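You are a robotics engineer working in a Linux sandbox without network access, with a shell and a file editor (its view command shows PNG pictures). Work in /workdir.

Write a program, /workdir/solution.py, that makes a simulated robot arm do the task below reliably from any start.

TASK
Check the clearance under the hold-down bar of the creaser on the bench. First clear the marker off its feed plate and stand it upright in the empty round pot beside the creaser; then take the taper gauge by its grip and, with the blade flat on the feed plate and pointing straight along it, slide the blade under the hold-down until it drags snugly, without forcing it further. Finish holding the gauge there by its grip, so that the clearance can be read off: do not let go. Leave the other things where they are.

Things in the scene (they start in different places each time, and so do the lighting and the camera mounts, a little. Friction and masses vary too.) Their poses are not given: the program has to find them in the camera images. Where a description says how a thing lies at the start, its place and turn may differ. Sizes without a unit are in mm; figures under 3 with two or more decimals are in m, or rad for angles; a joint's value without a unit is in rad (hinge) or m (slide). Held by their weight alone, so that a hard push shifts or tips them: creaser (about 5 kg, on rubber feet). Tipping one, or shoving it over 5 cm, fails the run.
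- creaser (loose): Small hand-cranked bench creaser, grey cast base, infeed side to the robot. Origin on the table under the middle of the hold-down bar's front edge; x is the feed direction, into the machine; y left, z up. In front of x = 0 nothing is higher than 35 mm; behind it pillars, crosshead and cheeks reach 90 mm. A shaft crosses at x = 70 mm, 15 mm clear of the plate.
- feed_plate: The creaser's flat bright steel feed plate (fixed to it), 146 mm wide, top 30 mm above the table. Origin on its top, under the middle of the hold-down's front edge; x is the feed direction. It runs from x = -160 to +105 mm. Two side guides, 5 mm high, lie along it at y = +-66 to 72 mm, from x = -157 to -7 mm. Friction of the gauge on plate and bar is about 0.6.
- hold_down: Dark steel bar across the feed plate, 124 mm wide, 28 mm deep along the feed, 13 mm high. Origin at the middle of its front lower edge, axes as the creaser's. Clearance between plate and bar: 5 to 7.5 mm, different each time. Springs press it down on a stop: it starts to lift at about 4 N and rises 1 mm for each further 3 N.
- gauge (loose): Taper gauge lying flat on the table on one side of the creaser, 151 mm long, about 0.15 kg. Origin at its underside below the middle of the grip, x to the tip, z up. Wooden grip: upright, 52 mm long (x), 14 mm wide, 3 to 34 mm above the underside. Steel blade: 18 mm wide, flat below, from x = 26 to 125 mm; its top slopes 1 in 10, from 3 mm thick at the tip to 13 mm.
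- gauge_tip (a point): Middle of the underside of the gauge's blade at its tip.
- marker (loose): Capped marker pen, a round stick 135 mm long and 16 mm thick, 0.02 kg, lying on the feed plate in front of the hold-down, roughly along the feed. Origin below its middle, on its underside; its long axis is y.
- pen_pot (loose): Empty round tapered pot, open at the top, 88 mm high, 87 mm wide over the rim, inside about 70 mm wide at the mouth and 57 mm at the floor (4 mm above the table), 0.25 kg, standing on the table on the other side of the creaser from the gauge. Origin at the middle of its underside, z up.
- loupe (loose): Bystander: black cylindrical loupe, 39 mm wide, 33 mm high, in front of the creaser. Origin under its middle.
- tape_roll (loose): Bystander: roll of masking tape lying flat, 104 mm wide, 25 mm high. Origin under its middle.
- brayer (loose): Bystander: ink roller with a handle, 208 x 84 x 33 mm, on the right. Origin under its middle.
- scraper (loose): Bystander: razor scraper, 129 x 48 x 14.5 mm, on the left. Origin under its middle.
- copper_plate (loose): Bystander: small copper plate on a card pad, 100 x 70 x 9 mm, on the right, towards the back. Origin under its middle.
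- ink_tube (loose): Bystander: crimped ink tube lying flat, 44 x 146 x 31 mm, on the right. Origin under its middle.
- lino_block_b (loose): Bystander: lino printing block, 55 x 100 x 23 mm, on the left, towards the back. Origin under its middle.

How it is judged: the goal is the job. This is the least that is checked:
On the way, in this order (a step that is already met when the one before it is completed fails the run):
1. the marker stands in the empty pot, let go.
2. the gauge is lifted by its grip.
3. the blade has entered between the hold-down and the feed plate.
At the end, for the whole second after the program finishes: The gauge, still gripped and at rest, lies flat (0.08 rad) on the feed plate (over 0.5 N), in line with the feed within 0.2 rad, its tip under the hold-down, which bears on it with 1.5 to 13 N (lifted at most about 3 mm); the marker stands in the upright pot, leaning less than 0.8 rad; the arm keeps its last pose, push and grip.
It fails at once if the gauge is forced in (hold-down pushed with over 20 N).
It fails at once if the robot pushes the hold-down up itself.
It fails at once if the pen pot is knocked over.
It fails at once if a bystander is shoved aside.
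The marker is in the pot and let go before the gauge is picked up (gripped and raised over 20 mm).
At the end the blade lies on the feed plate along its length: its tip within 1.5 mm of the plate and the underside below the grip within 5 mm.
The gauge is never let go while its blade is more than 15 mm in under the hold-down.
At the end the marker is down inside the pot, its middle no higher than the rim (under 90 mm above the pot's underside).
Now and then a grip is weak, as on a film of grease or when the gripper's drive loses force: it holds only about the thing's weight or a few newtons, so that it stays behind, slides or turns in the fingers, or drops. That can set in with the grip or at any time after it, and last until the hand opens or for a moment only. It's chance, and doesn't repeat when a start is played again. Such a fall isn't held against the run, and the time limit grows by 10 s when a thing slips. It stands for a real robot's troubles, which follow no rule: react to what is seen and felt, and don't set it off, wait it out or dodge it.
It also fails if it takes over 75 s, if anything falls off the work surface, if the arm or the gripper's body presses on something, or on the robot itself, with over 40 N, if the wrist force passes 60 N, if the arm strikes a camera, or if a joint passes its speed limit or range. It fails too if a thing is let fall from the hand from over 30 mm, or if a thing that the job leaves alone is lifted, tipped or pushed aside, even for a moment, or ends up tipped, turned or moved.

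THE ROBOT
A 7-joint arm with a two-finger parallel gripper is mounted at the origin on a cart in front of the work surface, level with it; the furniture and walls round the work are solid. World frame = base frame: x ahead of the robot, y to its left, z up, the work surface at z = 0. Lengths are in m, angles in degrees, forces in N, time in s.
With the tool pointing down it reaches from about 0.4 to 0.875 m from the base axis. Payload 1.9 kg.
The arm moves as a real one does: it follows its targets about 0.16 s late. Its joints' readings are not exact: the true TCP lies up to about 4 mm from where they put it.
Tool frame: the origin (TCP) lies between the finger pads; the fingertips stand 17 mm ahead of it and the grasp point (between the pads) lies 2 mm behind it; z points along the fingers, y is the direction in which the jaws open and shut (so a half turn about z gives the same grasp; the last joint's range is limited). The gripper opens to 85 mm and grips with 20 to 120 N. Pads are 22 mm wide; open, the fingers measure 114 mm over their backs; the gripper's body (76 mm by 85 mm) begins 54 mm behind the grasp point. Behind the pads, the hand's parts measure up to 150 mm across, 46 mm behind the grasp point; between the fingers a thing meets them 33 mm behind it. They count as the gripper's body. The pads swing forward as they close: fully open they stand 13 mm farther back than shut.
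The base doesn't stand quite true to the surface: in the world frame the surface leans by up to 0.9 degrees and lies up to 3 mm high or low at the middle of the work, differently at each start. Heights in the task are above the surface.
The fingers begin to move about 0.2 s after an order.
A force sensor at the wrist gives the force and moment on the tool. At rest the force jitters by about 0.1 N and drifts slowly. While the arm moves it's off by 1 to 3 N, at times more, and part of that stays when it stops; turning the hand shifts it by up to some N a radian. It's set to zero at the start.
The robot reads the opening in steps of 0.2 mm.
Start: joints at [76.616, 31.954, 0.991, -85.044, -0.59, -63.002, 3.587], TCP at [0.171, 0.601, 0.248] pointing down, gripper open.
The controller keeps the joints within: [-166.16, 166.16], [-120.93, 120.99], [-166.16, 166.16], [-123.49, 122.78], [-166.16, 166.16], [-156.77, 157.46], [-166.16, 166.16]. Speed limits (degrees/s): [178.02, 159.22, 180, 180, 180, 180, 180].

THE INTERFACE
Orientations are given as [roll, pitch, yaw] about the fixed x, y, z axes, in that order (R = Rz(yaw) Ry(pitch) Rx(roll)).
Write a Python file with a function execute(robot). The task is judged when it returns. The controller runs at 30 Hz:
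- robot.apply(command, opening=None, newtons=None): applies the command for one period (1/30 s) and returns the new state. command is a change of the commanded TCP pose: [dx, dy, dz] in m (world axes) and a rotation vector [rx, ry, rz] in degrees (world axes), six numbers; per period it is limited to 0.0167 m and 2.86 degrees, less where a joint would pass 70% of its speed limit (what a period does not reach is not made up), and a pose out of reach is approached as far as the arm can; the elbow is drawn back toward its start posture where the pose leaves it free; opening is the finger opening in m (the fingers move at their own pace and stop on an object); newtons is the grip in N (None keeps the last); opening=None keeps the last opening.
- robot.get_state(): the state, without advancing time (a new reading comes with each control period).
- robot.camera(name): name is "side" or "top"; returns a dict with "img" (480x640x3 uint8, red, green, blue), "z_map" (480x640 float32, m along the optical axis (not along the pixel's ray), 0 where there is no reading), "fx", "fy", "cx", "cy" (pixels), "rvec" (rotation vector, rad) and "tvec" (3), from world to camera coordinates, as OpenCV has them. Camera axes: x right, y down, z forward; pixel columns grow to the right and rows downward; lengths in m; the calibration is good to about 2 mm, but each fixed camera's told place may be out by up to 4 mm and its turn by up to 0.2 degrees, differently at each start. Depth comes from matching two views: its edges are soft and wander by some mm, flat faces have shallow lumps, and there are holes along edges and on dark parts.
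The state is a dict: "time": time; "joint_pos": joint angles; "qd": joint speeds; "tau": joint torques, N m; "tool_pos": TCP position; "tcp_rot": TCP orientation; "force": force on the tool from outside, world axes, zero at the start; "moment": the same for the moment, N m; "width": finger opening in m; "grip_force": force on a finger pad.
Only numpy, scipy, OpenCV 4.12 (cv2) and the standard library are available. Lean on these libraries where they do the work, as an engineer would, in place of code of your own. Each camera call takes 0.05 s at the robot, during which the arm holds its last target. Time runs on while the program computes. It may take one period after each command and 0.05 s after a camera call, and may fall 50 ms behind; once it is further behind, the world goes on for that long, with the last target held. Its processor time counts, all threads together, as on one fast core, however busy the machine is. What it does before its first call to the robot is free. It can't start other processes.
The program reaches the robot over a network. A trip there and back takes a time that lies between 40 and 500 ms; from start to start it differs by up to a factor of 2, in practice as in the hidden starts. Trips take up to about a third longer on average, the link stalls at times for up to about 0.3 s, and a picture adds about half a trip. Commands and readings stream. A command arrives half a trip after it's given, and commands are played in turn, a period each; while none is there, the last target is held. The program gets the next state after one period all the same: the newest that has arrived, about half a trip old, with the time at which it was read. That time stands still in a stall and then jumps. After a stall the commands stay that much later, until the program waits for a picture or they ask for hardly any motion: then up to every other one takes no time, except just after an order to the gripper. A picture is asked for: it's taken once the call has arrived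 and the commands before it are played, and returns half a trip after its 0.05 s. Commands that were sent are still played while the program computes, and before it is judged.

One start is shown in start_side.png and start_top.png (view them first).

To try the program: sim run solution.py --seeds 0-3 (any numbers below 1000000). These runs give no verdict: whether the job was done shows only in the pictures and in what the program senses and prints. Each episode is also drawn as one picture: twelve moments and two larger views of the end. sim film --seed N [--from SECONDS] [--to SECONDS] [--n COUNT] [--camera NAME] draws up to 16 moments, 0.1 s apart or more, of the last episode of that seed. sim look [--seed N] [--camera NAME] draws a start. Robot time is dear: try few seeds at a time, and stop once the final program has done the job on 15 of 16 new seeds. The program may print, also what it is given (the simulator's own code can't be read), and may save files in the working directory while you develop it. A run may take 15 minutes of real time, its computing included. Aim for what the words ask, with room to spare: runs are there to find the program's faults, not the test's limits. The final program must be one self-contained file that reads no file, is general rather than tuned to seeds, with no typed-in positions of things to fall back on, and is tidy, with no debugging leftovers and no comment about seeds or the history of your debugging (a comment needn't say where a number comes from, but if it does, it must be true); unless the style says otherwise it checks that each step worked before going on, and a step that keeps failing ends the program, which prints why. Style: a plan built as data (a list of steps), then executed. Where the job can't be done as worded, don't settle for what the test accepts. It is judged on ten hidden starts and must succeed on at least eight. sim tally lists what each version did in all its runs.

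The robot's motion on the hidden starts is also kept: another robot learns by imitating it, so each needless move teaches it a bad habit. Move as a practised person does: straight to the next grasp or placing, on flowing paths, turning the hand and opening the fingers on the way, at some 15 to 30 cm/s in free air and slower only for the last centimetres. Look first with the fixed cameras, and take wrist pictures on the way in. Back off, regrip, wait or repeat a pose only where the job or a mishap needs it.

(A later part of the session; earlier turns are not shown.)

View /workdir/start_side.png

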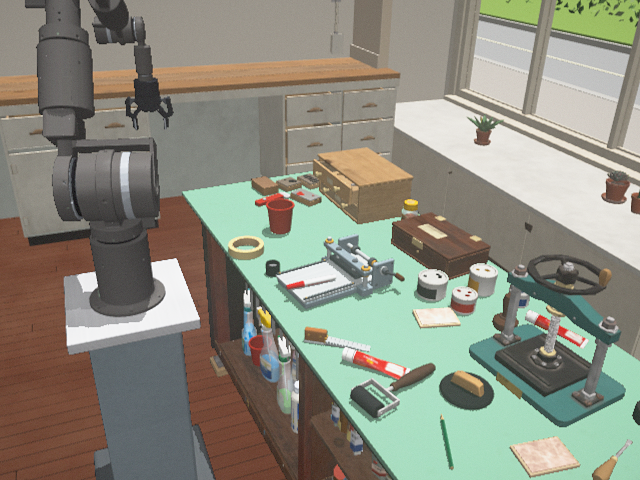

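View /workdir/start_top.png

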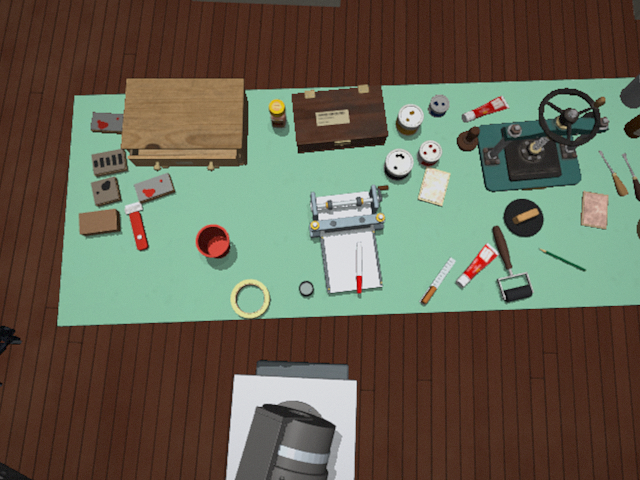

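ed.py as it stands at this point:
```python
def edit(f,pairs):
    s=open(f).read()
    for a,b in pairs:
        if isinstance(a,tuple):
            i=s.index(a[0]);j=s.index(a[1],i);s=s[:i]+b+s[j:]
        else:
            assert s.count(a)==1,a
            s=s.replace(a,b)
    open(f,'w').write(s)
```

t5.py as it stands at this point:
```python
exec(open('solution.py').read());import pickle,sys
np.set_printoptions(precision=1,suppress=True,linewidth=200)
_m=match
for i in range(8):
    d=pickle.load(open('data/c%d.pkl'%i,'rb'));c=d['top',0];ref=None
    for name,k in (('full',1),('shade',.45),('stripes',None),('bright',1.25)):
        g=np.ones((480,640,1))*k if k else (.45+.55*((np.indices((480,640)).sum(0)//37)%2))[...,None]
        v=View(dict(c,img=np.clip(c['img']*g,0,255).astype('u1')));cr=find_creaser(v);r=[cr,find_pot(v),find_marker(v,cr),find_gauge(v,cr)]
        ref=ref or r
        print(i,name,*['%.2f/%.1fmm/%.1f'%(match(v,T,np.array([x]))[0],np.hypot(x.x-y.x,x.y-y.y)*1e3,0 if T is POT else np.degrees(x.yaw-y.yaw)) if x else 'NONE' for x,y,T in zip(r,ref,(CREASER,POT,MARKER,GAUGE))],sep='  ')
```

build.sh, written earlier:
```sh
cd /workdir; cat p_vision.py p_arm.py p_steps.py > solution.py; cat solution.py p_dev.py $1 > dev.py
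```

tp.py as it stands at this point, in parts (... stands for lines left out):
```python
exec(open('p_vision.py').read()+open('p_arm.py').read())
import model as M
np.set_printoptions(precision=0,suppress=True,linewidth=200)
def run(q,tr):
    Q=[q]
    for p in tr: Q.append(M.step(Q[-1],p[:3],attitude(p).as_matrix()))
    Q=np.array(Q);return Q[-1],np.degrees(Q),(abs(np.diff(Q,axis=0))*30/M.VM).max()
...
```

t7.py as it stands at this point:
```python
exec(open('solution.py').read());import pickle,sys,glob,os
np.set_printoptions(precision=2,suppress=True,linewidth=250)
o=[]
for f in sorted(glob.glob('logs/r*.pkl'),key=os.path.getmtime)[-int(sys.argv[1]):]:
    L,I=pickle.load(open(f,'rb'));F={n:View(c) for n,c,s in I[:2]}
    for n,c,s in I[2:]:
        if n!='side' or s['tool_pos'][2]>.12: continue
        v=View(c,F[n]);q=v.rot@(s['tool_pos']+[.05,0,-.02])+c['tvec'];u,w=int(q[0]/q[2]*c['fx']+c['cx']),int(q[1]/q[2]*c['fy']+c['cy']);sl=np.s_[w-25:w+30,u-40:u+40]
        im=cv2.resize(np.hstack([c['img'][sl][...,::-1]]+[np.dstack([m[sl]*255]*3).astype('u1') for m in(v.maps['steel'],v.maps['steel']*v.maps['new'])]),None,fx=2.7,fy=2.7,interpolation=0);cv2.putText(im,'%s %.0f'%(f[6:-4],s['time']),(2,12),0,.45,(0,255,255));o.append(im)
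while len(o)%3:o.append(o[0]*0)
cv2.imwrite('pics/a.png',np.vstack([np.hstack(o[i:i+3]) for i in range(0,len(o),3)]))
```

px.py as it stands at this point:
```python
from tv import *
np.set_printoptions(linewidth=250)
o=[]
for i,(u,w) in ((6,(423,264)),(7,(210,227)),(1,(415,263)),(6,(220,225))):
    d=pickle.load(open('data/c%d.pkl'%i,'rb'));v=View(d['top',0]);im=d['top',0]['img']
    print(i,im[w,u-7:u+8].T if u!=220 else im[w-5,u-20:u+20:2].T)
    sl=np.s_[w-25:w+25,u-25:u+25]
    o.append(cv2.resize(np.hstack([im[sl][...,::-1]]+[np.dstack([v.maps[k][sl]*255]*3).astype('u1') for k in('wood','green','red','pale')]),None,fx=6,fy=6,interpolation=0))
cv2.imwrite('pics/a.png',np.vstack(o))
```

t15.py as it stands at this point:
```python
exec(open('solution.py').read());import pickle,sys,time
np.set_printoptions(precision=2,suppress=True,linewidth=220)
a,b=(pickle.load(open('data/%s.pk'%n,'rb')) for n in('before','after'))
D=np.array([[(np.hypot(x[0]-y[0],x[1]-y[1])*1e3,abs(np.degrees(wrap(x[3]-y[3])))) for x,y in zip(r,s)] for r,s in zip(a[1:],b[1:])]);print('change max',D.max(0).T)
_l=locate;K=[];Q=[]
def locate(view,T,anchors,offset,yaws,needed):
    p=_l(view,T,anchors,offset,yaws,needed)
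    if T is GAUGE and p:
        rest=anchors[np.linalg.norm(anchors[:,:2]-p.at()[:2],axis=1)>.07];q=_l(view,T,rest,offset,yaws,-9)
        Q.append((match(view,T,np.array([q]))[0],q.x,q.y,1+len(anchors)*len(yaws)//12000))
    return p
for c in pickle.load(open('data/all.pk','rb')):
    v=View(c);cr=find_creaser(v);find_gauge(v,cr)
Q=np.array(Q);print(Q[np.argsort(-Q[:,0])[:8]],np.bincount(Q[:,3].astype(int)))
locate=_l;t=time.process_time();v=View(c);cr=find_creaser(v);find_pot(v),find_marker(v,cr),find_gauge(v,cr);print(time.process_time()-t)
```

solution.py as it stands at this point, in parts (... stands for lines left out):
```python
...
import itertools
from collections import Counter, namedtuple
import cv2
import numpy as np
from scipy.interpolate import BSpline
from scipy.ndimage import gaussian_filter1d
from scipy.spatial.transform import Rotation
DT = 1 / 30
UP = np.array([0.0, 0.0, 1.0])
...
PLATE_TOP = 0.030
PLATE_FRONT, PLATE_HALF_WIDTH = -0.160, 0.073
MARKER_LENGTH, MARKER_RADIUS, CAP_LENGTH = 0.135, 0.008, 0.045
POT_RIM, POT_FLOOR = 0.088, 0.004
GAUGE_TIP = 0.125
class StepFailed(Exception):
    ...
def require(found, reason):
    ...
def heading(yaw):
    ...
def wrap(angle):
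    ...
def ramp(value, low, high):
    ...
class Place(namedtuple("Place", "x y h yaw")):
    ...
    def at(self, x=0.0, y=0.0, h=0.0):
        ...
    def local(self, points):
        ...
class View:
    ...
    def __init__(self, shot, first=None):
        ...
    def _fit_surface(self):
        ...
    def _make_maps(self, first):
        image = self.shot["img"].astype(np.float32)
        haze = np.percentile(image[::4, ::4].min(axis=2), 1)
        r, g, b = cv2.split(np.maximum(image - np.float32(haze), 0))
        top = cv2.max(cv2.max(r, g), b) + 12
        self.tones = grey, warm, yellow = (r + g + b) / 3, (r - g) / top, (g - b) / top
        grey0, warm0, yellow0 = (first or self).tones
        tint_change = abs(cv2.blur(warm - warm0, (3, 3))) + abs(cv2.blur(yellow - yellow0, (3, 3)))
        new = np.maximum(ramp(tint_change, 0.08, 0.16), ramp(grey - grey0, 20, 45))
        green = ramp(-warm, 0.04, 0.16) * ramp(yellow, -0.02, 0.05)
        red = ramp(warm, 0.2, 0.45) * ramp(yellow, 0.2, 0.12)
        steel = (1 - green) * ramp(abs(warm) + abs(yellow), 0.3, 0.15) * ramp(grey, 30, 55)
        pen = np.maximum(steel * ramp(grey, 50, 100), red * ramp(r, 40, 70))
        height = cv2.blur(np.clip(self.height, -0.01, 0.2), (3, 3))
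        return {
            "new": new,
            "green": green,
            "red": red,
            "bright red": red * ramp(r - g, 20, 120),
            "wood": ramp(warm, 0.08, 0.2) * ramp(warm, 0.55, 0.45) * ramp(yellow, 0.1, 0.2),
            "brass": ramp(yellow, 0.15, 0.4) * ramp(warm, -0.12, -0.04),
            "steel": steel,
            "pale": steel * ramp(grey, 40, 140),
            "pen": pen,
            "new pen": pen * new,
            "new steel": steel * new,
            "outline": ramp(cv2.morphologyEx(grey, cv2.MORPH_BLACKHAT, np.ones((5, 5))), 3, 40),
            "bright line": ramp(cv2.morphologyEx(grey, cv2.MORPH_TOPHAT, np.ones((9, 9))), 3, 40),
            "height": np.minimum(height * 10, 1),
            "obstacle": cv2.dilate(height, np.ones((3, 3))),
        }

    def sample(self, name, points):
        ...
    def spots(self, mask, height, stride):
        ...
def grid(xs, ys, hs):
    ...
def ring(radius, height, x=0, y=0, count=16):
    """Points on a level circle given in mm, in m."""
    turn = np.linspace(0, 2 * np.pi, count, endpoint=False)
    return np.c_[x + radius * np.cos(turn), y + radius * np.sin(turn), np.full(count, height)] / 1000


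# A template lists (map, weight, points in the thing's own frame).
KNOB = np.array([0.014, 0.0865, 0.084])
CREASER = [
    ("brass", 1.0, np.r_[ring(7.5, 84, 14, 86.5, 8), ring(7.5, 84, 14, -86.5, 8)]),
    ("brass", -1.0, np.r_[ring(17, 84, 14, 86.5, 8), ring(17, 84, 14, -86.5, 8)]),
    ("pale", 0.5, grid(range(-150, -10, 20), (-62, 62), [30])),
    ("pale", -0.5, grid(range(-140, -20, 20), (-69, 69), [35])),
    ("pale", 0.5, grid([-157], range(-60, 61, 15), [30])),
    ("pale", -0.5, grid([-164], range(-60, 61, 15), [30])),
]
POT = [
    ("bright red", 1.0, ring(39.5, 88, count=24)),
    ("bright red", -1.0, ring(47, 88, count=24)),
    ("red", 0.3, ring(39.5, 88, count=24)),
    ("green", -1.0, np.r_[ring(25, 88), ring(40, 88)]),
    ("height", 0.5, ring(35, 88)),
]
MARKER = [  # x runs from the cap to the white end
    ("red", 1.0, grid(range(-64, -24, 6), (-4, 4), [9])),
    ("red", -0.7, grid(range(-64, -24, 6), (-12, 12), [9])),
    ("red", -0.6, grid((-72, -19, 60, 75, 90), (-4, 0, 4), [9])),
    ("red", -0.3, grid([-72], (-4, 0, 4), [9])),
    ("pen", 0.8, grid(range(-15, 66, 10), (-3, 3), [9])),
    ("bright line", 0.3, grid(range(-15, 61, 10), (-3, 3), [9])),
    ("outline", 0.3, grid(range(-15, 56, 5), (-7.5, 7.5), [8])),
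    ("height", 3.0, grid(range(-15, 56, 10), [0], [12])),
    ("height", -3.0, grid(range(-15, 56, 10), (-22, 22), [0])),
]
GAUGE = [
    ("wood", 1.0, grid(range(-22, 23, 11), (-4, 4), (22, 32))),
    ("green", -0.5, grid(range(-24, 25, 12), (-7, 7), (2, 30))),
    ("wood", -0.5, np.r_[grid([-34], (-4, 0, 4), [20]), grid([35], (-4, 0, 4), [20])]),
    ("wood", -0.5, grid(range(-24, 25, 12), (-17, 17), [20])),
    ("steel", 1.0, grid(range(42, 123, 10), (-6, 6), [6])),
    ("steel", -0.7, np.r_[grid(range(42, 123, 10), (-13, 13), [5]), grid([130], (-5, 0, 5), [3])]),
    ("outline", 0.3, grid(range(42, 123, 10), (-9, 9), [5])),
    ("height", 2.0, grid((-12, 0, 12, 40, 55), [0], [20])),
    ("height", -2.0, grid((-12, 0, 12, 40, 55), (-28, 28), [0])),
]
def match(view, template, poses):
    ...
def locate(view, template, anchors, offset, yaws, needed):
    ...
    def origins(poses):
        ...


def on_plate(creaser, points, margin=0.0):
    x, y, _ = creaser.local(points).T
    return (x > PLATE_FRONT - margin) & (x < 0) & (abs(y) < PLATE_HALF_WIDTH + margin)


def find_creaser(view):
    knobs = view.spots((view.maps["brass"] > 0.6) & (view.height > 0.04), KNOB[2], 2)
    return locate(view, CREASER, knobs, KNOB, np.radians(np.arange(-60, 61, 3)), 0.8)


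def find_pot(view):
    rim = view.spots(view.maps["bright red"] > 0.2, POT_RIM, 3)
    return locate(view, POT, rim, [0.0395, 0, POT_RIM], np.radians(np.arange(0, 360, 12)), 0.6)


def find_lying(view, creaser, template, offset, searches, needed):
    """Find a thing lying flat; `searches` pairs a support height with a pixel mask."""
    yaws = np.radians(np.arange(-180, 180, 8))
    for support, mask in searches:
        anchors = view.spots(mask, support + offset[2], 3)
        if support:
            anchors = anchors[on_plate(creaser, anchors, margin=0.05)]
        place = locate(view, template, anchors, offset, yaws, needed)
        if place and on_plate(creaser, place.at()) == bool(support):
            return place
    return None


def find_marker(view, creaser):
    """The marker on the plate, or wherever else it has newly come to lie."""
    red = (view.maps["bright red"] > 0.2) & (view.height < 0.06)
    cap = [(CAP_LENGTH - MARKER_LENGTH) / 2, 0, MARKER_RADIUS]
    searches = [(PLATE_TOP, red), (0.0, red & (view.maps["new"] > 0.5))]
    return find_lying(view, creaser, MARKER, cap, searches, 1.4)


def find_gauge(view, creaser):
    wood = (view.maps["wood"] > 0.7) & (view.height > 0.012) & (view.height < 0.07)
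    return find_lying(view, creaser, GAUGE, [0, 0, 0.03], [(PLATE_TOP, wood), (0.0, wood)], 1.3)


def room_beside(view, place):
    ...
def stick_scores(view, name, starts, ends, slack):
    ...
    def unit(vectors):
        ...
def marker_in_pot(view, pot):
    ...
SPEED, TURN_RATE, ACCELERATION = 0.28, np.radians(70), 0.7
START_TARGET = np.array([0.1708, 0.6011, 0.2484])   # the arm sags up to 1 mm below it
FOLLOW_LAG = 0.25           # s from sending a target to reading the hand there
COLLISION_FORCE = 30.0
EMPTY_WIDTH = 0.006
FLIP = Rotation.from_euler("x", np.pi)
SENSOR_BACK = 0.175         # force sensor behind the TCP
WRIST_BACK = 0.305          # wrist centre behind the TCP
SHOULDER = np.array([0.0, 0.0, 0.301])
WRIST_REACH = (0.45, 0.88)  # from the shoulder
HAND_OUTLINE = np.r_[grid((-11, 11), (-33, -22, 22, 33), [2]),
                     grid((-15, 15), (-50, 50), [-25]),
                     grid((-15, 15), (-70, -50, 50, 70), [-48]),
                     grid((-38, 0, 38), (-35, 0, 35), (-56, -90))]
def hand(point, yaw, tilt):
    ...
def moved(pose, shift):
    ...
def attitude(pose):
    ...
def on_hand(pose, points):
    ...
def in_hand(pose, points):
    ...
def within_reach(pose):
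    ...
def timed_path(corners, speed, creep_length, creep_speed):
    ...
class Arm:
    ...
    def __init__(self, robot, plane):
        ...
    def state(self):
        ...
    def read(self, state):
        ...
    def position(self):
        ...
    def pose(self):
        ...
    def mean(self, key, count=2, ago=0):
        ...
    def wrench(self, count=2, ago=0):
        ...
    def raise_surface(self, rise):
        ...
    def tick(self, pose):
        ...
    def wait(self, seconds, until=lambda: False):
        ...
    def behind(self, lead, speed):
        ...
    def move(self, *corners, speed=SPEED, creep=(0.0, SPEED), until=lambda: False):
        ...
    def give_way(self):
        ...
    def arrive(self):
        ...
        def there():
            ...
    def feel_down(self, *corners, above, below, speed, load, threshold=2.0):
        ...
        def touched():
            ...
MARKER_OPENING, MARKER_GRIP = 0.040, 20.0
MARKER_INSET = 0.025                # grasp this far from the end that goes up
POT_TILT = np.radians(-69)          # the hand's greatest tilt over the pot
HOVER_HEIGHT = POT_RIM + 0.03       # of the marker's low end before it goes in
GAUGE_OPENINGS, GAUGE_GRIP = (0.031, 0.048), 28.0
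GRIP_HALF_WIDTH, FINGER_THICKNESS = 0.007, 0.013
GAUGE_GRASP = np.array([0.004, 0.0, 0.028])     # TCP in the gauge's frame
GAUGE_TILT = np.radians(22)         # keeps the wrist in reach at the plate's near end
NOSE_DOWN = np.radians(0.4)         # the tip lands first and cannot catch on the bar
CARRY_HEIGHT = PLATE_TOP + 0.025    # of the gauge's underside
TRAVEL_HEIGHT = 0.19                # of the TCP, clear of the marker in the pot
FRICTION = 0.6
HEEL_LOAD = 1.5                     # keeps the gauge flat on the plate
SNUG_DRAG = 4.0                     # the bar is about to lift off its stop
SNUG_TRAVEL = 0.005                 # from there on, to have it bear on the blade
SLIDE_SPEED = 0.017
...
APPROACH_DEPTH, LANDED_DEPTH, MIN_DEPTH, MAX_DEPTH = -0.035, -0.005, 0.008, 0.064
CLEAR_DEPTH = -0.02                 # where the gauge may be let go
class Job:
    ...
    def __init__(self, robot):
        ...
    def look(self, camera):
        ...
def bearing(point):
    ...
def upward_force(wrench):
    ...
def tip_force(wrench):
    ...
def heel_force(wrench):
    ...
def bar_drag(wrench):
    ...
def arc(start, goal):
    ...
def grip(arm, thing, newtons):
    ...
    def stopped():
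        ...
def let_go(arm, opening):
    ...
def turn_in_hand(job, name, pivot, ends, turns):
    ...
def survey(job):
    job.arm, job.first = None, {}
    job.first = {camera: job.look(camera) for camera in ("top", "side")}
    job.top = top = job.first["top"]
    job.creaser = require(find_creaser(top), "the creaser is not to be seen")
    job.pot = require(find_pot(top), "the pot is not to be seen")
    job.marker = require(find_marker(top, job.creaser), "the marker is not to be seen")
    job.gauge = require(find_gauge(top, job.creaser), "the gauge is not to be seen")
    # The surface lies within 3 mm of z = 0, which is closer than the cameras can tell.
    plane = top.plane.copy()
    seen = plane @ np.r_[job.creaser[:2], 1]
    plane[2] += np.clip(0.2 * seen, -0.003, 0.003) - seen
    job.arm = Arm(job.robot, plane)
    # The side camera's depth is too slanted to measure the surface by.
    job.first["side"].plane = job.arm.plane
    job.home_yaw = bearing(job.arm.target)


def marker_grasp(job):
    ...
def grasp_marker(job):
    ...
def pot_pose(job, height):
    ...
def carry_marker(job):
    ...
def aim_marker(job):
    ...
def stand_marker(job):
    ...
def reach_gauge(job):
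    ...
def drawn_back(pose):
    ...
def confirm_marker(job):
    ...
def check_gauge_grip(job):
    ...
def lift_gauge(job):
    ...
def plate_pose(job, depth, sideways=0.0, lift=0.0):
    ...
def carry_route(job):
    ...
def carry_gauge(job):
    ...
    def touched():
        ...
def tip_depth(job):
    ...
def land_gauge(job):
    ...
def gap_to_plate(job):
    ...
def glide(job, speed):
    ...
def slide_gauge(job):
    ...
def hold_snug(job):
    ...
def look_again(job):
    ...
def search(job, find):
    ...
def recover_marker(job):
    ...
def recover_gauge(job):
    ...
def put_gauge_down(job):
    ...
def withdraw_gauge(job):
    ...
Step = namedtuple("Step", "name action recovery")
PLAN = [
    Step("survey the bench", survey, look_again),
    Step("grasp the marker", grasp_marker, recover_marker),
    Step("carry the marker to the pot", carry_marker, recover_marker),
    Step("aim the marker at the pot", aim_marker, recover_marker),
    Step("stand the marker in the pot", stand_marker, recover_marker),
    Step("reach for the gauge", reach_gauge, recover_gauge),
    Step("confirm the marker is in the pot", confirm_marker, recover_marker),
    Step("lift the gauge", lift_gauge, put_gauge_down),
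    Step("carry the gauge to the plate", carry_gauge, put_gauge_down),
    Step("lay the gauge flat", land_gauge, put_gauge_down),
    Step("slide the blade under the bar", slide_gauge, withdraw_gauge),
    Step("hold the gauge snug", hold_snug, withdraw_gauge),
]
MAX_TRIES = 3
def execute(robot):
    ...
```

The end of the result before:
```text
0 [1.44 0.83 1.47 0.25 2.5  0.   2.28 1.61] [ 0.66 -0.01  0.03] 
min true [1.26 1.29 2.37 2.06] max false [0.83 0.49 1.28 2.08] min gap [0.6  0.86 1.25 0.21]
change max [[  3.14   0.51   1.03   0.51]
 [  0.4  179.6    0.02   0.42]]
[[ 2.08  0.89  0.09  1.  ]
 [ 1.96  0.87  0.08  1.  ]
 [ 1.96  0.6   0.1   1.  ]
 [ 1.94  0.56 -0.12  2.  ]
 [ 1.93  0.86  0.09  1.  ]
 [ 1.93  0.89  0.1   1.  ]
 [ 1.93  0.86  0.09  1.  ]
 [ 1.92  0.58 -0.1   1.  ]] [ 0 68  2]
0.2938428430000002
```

```bash
cd /workdir && cp p_vision.py p_vision_b.py && python3 - <<'E'
from ed import edit
edit('p_vision.py',[
('''            "obstacle":''','''            "ridge": ramp(cv2.morphologyEx(height, cv2.MORPH_TOPHAT, np.ones((21, 21))), 0, 0.025),
            "tall": ramp(height, 0.066, 0.076),
            "obstacle":'''),
('''    ("height", 2.0, grid((-12, 0, 12, 40, 55), [0], [20])),
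    ("height", -2.0, grid((-12, 0, 12, 40, 55), (-28, 28), [0])),
''','''    ("ridge", 0.5, grid((-12, 0, 12, 40, 55), [0], [20])),
    ("ridge", -0.5, grid((-12, 0, 12, 40, 55), (-28, 28), [0])),
    ("tall", -1.0, grid(range(-24, 80, 12), [0], [30])),
'''),
])
E
sh build.sh; python3 t14.py data/after.pk | sed -n '$p'; python3 t15.py
cat > t16.py <<'E'
# later top pictures of logged runs: gauge scores, new and old template
import pickle,glob,os,numpy as np,cv2
N={};exec(open('solution.py').read(),N);O={};exec(open('solution_prev.py').read(),O)
np.set_printoptions(precision=3,suppress=True,linewidth=220);out=[]
for f in sorted(glob.glob('logs/r*.pkl'),key=os.path.getmtime):
    I=[i for i in pickle.load(open(f,'rb'))[1] if i[0]=='top']
    if len(I)<3: continue
    for i in I[1:]:
        if i[2]['tool_pos'][2]<.15: continue
        row=[]
        for M in(O,N):
            v0=M['View'](I[0][1]);cr=M['find_creaser'](v0);v=M['View'](i[1],v0);g=M['find_gauge'](v,cr);m=M['find_marker'](v,cr)
            row+=[np.r_[g,M['match'](v,M['GAUGE'],np.array([g]))] if g else None, np.array(m)[:2] if m else None]
        print(len(out),*row);im=i[1]['img'][130:350,100:540,::-1].copy();cv2.putText(im,str(len(out)),(2,214),0,.6,(0,255,255));out.append(im)
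while len(out)%4: out.append(out[0]*0)
cv2.imwrite('pics/a.png',np.vstack([np.hstack(out[i:i+4]) for i in range(0,len(out),4)]))
E
python3 t16.py
```

```text
min true [1.26 1.29 2.37 2.04] max false [0.83 0.49 1.28 1.63] min gap [0.6  0.86 1.25 0.54]
change max [[  3.14   0.51   1.03   1.5 ]
 [  0.4  179.6    0.02   0.78]]
[[ 1.63  0.6  -0.59  1.  ]
 [ 1.57  0.6  -0.59  1.  ]
 [ 1.57  0.6  -0.59  1.  ]
 [ 1.57  0.6  -0.59  1.  ]
 [ 1.56  0.6  -0.6   1.  ]
 [ 1.56  0.61 -0.61  1.  ]
 [ 1.55  0.61 -0.61  1.  ]
 [ 1.54  0.6  -0.59  1.  ]] [ 0 68  2]
0.1487880660000016
0 [ 0.379  0.235  0.    -0.188  2.095] [ 0.49  -0.316] [ 0.379  0.235  0.    -0.195  2.072] [ 0.49  -0.316]
1 [ 0.38   0.236  0.    -0.202  2.076] [ 0.487 -0.315] [ 0.38   0.236  0.    -0.202  2.064] [ 0.487 -0.315]
2 [ 0.382  0.235  0.    -0.202  2.007] [ 0.523 -0.322] [ 0.382  0.235  0.    -0.202  1.985] [ 0.523 -0.322]
3 [ 0.463 -0.326  0.    -0.565  2.332] [0.547 0.365] [ 0.463 -0.326  0.    -0.565  2.266] [0.547 0.365]
4 [ 0.409 -0.262  0.    -0.384  2.36 ] [0.64  0.496] [ 0.409 -0.261  0.    -0.384  2.31 ] [0.64  0.496]
5 [ 0.442 -0.293  0.    -0.223  2.313] [0.591 0.369] [ 0.442 -0.293  0.    -0.223  2.261] [0.591 0.369]
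6 [ 0.417 -0.285  0.    -0.482  2.325] [0.455 0.005] [ 0.417 -0.285  0.    -0.482  2.294] [0.455 0.005]
7 [ 0.532  0.548  0.    -2.597  1.777] [ 0.42  -0.208] [ 0.601 -0.591  0.     2.046  1.434] [ 0.42  -0.208]
8 [0.423 0.251 0.    0.237 2.301] [ 0.458 -0.37 ] [0.423 0.251 0.    0.237 2.224] [ 0.458 -0.37 ]
9 [ 0.547 -0.218  0.     1.382  1.841] [ 0.447 -0.154] [ 0.542  0.291  0.    -0.335  1.659] [ 0.447 -0.154]
10 [ 0.478  0.16   0.    -0.202  2.372] [ 0.431 -0.362] [ 0.478  0.16   0.    -0.202  2.303] [ 0.431 -0.362]
11 [ 0.477  0.162  0.    -0.223  2.437] [ 0.432 -0.361] [ 0.477  0.162  0.    -0.223  2.368] [ 0.432 -0.361]
12 [ 0.477  0.164  0.    -0.237  2.445] [ 0.433 -0.36 ] [ 0.477  0.164  0.    -0.237  2.372] [ 0.433 -0.36 ]
13 [ 0.388  0.226  0.    -0.272  2.331] [ 0.502 -0.173] [ 0.388  0.226  0.    -0.272  2.279] [ 0.502 -0.173]
14 [0.405 0.219 0.    0.524 2.005] [ 0.58  -0.377] [0.405 0.219 0.    0.523 2.005] [ 0.58  -0.377]
15 [ 0.48  -0.001  0.03  -0.112  1.655] [ 0.556 -0.284] [ 0.48  -0.001  0.03  -0.112  1.54 ] None
16 [ 0.48   0.001  0.03  -0.161  1.669] [ 0.518 -0.266] [ 0.48   0.001  0.03  -0.16   1.55 ] [ 0.518 -0.267]
17 [ 0.48   0.002  0.03  -0.14   1.697] None [ 0.48   0.002  0.03  -0.14   1.603] None
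18 [ 0.478 -0.001  0.03  -0.104  1.681] [ 0.531 -0.289] [ 0.478 -0.001  0.03  -0.104  1.558] None
19 [ 0.545  0.295 -0.    -0.405  2.424] [ 0.429 -0.373] [ 0.545  0.295 -0.    -0.405  2.351] [ 0.429 -0.373]
20 [0.344 0.369 0.    0.447 2.292] [ 0.519 -0.41 ] [0.344 0.369 0.    0.447 2.238] [ 0.519 -0.41 ]
21 [0.402 0.328 0.    0.084 2.166] [ 0.414 -0.37 ] [0.402 0.328 0.    0.084 2.146] [ 0.414 -0.37 ]
22 [0.51  0.22  0.    0.209 2.362] [ 0.516 -0.378] [0.51  0.22  0.    0.209 2.244] [ 0.516 -0.378]
23 [ 0.473  0.298  0.    -0.468  2.312] [ 0.514 -0.33 ] [ 0.473  0.298  0.    -0.468  2.234] [ 0.514 -0.33 ]
24 [ 0.528  0.242  0.    -0.     2.294] [ 0.451 -0.349] [0.528 0.242 0.    0.007 2.278] [ 0.451 -0.349]
25 [ 0.528  0.247  0.    -0.007  2.284] [ 0.45  -0.348] [ 0.528  0.247  0.    -0.007  2.266] [ 0.45  -0.348]
26 [ 0.467  0.287  0.    -0.447  2.333] [0.535 0.053] [ 0.467  0.287  0.    -0.447  2.291] [0.535 0.053]
27 [ 0.47   0.301  0.    -0.475  2.303] None [ 0.469  0.301  0.    -0.475  2.242] None
28 [0.528 0.236 0.    0.014 2.366] [ 0.432 -0.09 ] [0.528 0.236 0.    0.014 2.332] [ 0.432 -0.09 ]
29 [0.525 0.242 0.    0.007 2.349] [ 0.45  -0.349] [0.525 0.242 0.    0.007 2.324] [ 0.45  -0.349]
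30 [ 0.483 -0.313  0.     0.035  2.048] [ 0.46  -0.043] [ 0.484 -0.312  0.     0.028  2.022] [ 0.46  -0.043]
31 [ 0.481 -0.319  0.     0.063  2.106] [0.629 0.209] [ 0.481 -0.319  0.     0.063  2.048] [0.552 0.252]
32 [ 0.505  0.044  0.03  -0.174  1.728] [0.43  0.279] [ 0.506  0.044  0.03  -0.181  1.664] [0.43  0.279]
```

View /workdir/pics/a.png

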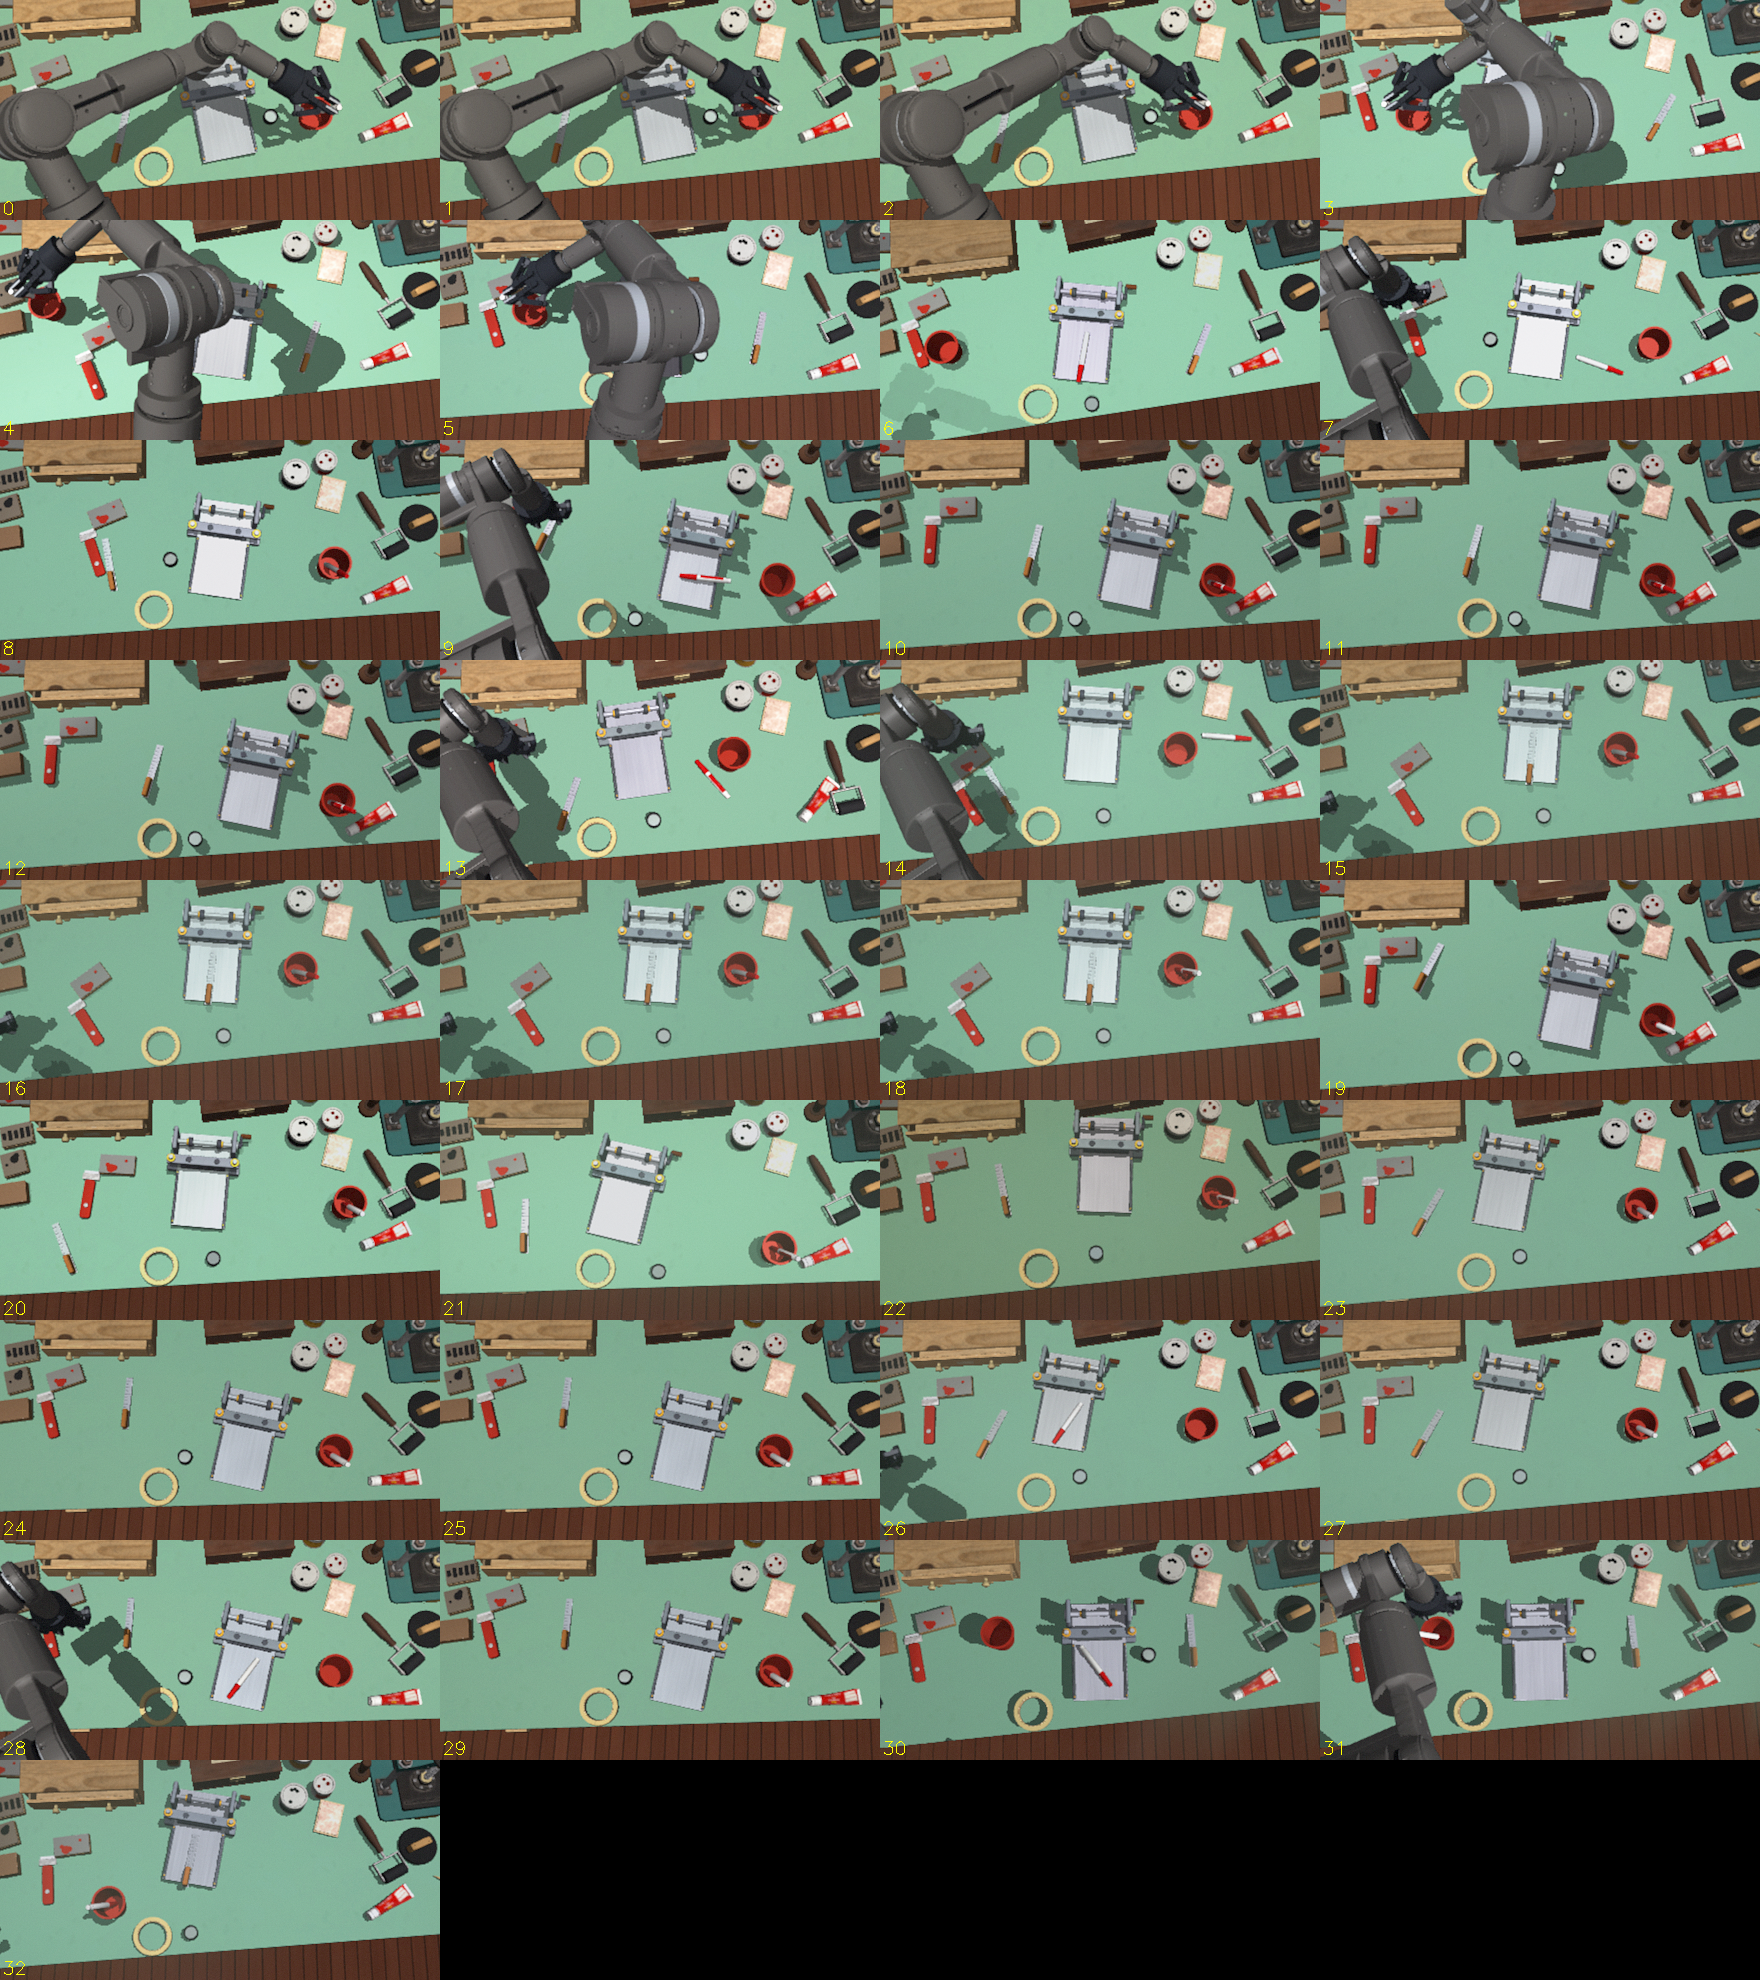

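```bash
cd /workdir && python3 - <<'E'
from ed import edit
edit('p_vision.py',[
('''    ("height", 3.0, grid(range(-15, 56, 10), [0], [12])),
    ("height", -3.0, grid(range(-15, 56, 10), (-22, 22), [0])),
''','''    ("ridge", 0.6, grid(range(-15, 56, 10), [0], [12])),
    ("ridge", -0.6, grid(range(-15, 56, 10), (-22, 22), [0])),
    ("tall", -2.0, grid(range(-60, 61, 10), [0], [12])),
'''),
])
E
sh build.sh; python3 t14.py data/after.pk | sed -n '$p'; python3 t15.py | head -2
cat > t17.py <<'E'
import pickle,glob,os,numpy as np,cv2
exec(open('solution.py').read())
np.set_printoptions(precision=3,suppress=True,linewidth=220);n=0
for f in sorted(glob.glob('logs/r*.pkl'),key=os.path.getmtime):
    I=[i for i in pickle.load(open(f,'rb'))[1] if i[0]=='top']
    if len(I)<3: continue
    for i in I[1:]:
        if i[2]['tool_pos'][2]<.15: continue
        v0=View(I[0][1]);cr=find_creaser(v0);v=View(i[1],v0);g=find_gauge(v,cr);m=find_marker(v,cr)
        print(n,'inpot',marker_in_pot(v,find_pot(v0)),'M',np.r_[m,match(v,MARKER,np.array([m]))] if m else None,'G',np.r_[g,match(v,GAUGE,np.array([g]))] if g else None);n+=1
E
python3 t17.py
```

```text
min true [1.26 1.29 2.34 2.04] max false [0.83 0.49 0.74 1.63] min gap [0.6  0.86 1.72 0.54]
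change max [[  3.14   0.51   3.36   1.5 ]
 [  0.4  179.6    0.76   0.78]]
0 inpot True M None G [ 0.379  0.235  0.    -0.195  2.072]
1 inpot True M None G [ 0.38   0.236  0.    -0.202  2.064]
2 inpot True M None G [ 0.382  0.235  0.    -0.202  1.985]
3 inpot True M None G [ 0.463 -0.326  0.    -0.565  2.266]
4 inpot True M None G [ 0.409 -0.261  0.    -0.384  2.31 ]
5 inpot True M None G [ 0.442 -0.293  0.    -0.223  2.261]
6 inpot False M [ 0.455  0.005  0.03  -0.237  2.517] G [ 0.417 -0.285  0.    -0.482  2.294]
7 inpot False M [ 0.42  -0.208  0.     1.236  2.446] G [ 0.601 -0.591  0.     2.046  1.434]
8 inpot True M None G [0.423 0.251 0.    0.237 2.224]
9 inpot False M [ 0.447 -0.153  0.03  -1.668  2.505] G [ 0.542  0.291  0.    -0.335  1.659]
10 inpot True M None G [ 0.478  0.16   0.    -0.202  2.303]
11 inpot True M None G [ 0.477  0.162  0.    -0.223  2.368]
12 inpot True M None G [ 0.477  0.164  0.    -0.237  2.372]
13 inpot False M [ 0.502 -0.173  0.    -2.457  2.23 ] G [ 0.388  0.226  0.    -0.272  2.279]
14 inpot False M [ 0.58  -0.377  0.     1.459  2.506] G [0.405 0.219 0.    0.523 2.005]
15 inpot True M None G [ 0.48  -0.001  0.03  -0.112  1.54 ]
16 inpot True M None G [ 0.48   0.001  0.03  -0.16   1.55 ]
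17 inpot True M None G [ 0.48   0.002  0.03  -0.14   1.603]
18 inpot True M None G [ 0.478 -0.001  0.03  -0.104  1.558]
19 inpot True M None G [ 0.545  0.295 -0.    -0.405  2.351]
20 inpot True M None G [0.344 0.369 0.    0.447 2.238]
21 inpot True M None G [0.402 0.328 0.    0.084 2.146]
22 inpot True M None G [0.51  0.22  0.    0.209 2.244]
23 inpot True M None G [ 0.473  0.298  0.    -0.468  2.234]
24 inpot True M None G [0.528 0.242 0.    0.007 2.278]
25 inpot True M None G [ 0.528  0.247  0.    -0.007  2.266]
26 inpot False M [ 0.535  0.053  0.03  -0.593  2.481] G [ 0.467  0.287  0.    -0.447  2.291]
27 inpot True M None G [ 0.469  0.301  0.    -0.475  2.242]
28 inpot False M [ 0.432 -0.09   0.03  -0.6    2.58 ] G [0.528 0.236 0.    0.014 2.332]
29 inpot True M None G [0.525 0.242 0.    0.007 2.324]
30 inpot False M [ 0.46  -0.043  0.03   0.622  2.335] G [ 0.484 -0.312  0.     0.028  2.022]
31 inpot True M None G [ 0.481 -0.319  0.     0.063  2.048]
32 inpot True M None G [ 0.506  0.044  0.03  -0.181  1.664]
```

```bash
cd /workdir && python3 - <<'E'
from ed import edit
edit('p_vision.py',[
('''def find_lying(view, creaser, template, offset, searches, needed):
    """Find a thing lying flat; `searches` pairs a support height with a pixel mask."""''','''def find_lying(view, creaser, template, offset, searches):
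    """Find a thing lying flat; `searches` lists (support height, pixel mask, score needed)."""'''),
("for support, mask in searches","for support, mask, needed in searches"),
('''[(PLATE_TOP, red), (0.0, red & (view.maps["new"] > 0.5))]
    return find_lying(view, creaser, MARKER, cap, searches, 1.4)''','''[(PLATE_TOP, red, 1.5), (0.0, red & (view.maps["new"] > 0.5), 1.5)]
    return find_lying(view, creaser, MARKER, cap, searches)'''),
('''    return find_lying(view, creaser, GAUGE, [0, 0, 0.03], [(PLATE_TOP, wood), (0.0, wood)], 1.3)''',
'''    # The blade stands out less on the steel plate than on the bench.
    return find_lying(view, creaser, GAUGE, [0, 0, 0.03], [(PLATE_TOP, wood, 1.3), (0.0, wood, 1.7)])'''),
])
E
sh build.sh; awk 'length>110' solution.py; python3 t14.py data/after.pk | grep -E "MISS|min true"; python3 t17.py | sed -n '8p;10p;16p'; python3 t5.py
python3 - <<'E'
import pickle,numpy as np
np.set_printoptions(precision=1,suppress=True,linewidth=220)
a,b=(pickle.load(open('data/%s.pk'%n,'rb')) for n in('before','after'))
for i,(r,s) in enumerate(zip(a,b)):
  if i:
    for k in (0,2,3):
        d=(np.array(s[k][:2])-r[k][:2])*1e3;c,n=np.cos(r[k][3]),np.sin(r[k][3])
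        if np.hypot(*d)>1.2: print(i,k,np.array([d@[c,n],d@[-n,c],np.degrees(s[k][3]-r[k][3])]))
E
```

View /workdir/pics/a1.png

```text
min true [1.26 1.29 2.34 2.04] max false [0.83 0.49 0.74 1.63] min gap [0.6  0.86 1.72 0.54]
7 inpot False M [ 0.42  -0.208  0.     1.236  2.446] G None
9 inpot False M [ 0.447 -0.153  0.03  -1.668  2.505] G None
15 inpot True M None G [ 0.48  -0.001  0.03  -0.112  1.54 ]
0  full  1.55/0.0mm/0.0  1.41/0.0mm/0.0  2.52/0.0mm/0.0  2.29/0.0mm/0.0
0  shade  1.09/0.5mm/0.0  0.83/0.1mm/0.0  2.13/0.3mm/-0.4  2.29/0.0mm/0.0
0  stripes  1.23/0.5mm/0.0  1.22/0.3mm/0.0  2.52/0.6mm/-0.4  2.29/0.0mm/0.0
0  bright  1.49/0.1mm/0.0  1.43/0.8mm/0.0  2.47/0.0mm/0.0  2.29/0.0mm/-0.0
1  full  1.59/0.0mm/0.0  1.51/0.0mm/0.0  2.46/0.0mm/0.0  2.30/0.0mm/0.0
1  shade  1.19/0.0mm/0.0  0.92/0.2mm/0.0  1.97/0.1mm/0.0  2.25/0.2mm/-0.4
1  stripes  1.33/0.0mm/0.0  1.19/0.0mm/0.0  2.47/0.1mm/0.0  2.30/0.0mm/0.0
1  bright  1.51/0.0mm/0.0  1.53/1.0mm/0.0  2.43/0.4mm/0.0  2.30/0.0mm/0.0
2  full  1.53/0.0mm/0.0  1.47/0.0mm/0.0  2.52/0.0mm/0.0  2.16/0.0mm/0.0
2  shade  1.05/0.3mm/0.4  0.88/0.4mm/0.0  2.16/1.0mm/0.0  2.16/1.7mm/0.8
2  stripes  1.18/0.1mm/0.4  1.23/0.3mm/0.0  2.46/1.2mm/0.0  2.17/2.0mm/1.2
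2  bright  1.46/0.3mm/-0.2  1.48/1.0mm/0.0  2.54/0.0mm/0.0  2.16/0.0mm/0.0
3  full  1.57/0.0mm/0.0  1.50/0.0mm/0.0  2.40/0.0mm/0.0  2.38/0.0mm/0.0
3  shade  1.07/0.3mm/-0.6  0.91/0.2mm/0.0  2.08/0.0mm/0.0  2.32/1.0mm/0.0
3  stripes  1.23/0.5mm/-0.8  1.36/0.2mm/0.0  2.41/0.0mm/0.0  2.36/1.0mm/0.0
3  bright  1.53/0.5mm/0.0  1.52/0.4mm/0.0  2.42/0.7mm/-0.0  2.40/0.0mm/0.0
4  full  1.49/0.0mm/0.0  1.34/0.0mm/0.0  2.55/0.0mm/0.0  2.33/0.0mm/0.0
4  shade  1.31/0.5mm/0.0  0.88/1.5mm/0.0  2.18/1.5mm/0.4  2.29/0.2mm/0.0
4  stripes  1.41/0.0mm/0.0  1.20/1.1mm/0.0  2.47/3.0mm/0.0  2.32/0.2mm/0.0
4  bright  1.39/0.3mm/0.0  1.34/0.7mm/0.0  2.32/0.0mm/0.0  2.33/0.0mm/0.0
5  full  1.55/0.0mm/0.0  1.49/0.0mm/0.0  2.56/0.0mm/0.0  2.32/0.0mm/0.0
5  shade  1.32/0.4mm/0.0  0.94/0.4mm/0.0  2.19/1.9mm/-0.4  2.29/0.2mm/-0.4
5  stripes  1.46/0.3mm/0.4  1.33/0.4mm/0.0  2.42/2.6mm/-0.4  2.30/0.2mm/0.0
5  bright  1.46/0.0mm/0.0  1.49/0.8mm/0.0  2.39/0.1mm/0.0  2.33/0.2mm/0.0
6  full  1.54/0.0mm/0.0  1.41/0.0mm/0.0  2.44/0.0mm/0.0  2.20/0.0mm/0.0
6  shade  1.14/0.6mm/0.4  0.82/0.4mm/0.0  1.88/0.5mm/0.0  2.14/0.2mm/-0.4
6  stripes  1.29/0.6mm/0.4  1.14/0.5mm/0.0  2.46/0.0mm/0.0  2.18/0.2mm/0.0
6  bright  1.45/0.0mm/0.0  1.52/0.7mm/0.0  2.53/0.4mm/0.0  2.22/0.3mm/0.0
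7  full  1.56/0.0mm/0.0  1.49/0.0mm/0.0  2.46/0.0mm/0.0  2.28/0.0mm/0.0
7  shade  1.12/0.3mm/-0.2  0.86/0.0mm/0.0  1.96/2.1mm/0.0  2.21/0.6mm/-0.4
7  stripes  1.33/0.3mm/-0.2  1.25/0.2mm/0.0  2.24/2.5mm/-0.4  2.29/0.1mm/-0.0
7  bright  1.48/0.4mm/0.8  1.51/0.2mm/0.0  2.50/0.1mm/0.0  2.29/0.5mm/-0.4
11 0 [-3.  -1.  -0.4]
18 2 [-3.3  0.3  0.8]
39 3 [ 1.4 -0.   0. ]
44 3 [ 0.9  1.2 -0.8]
61 2 [1.6 0.1 0. ]
```

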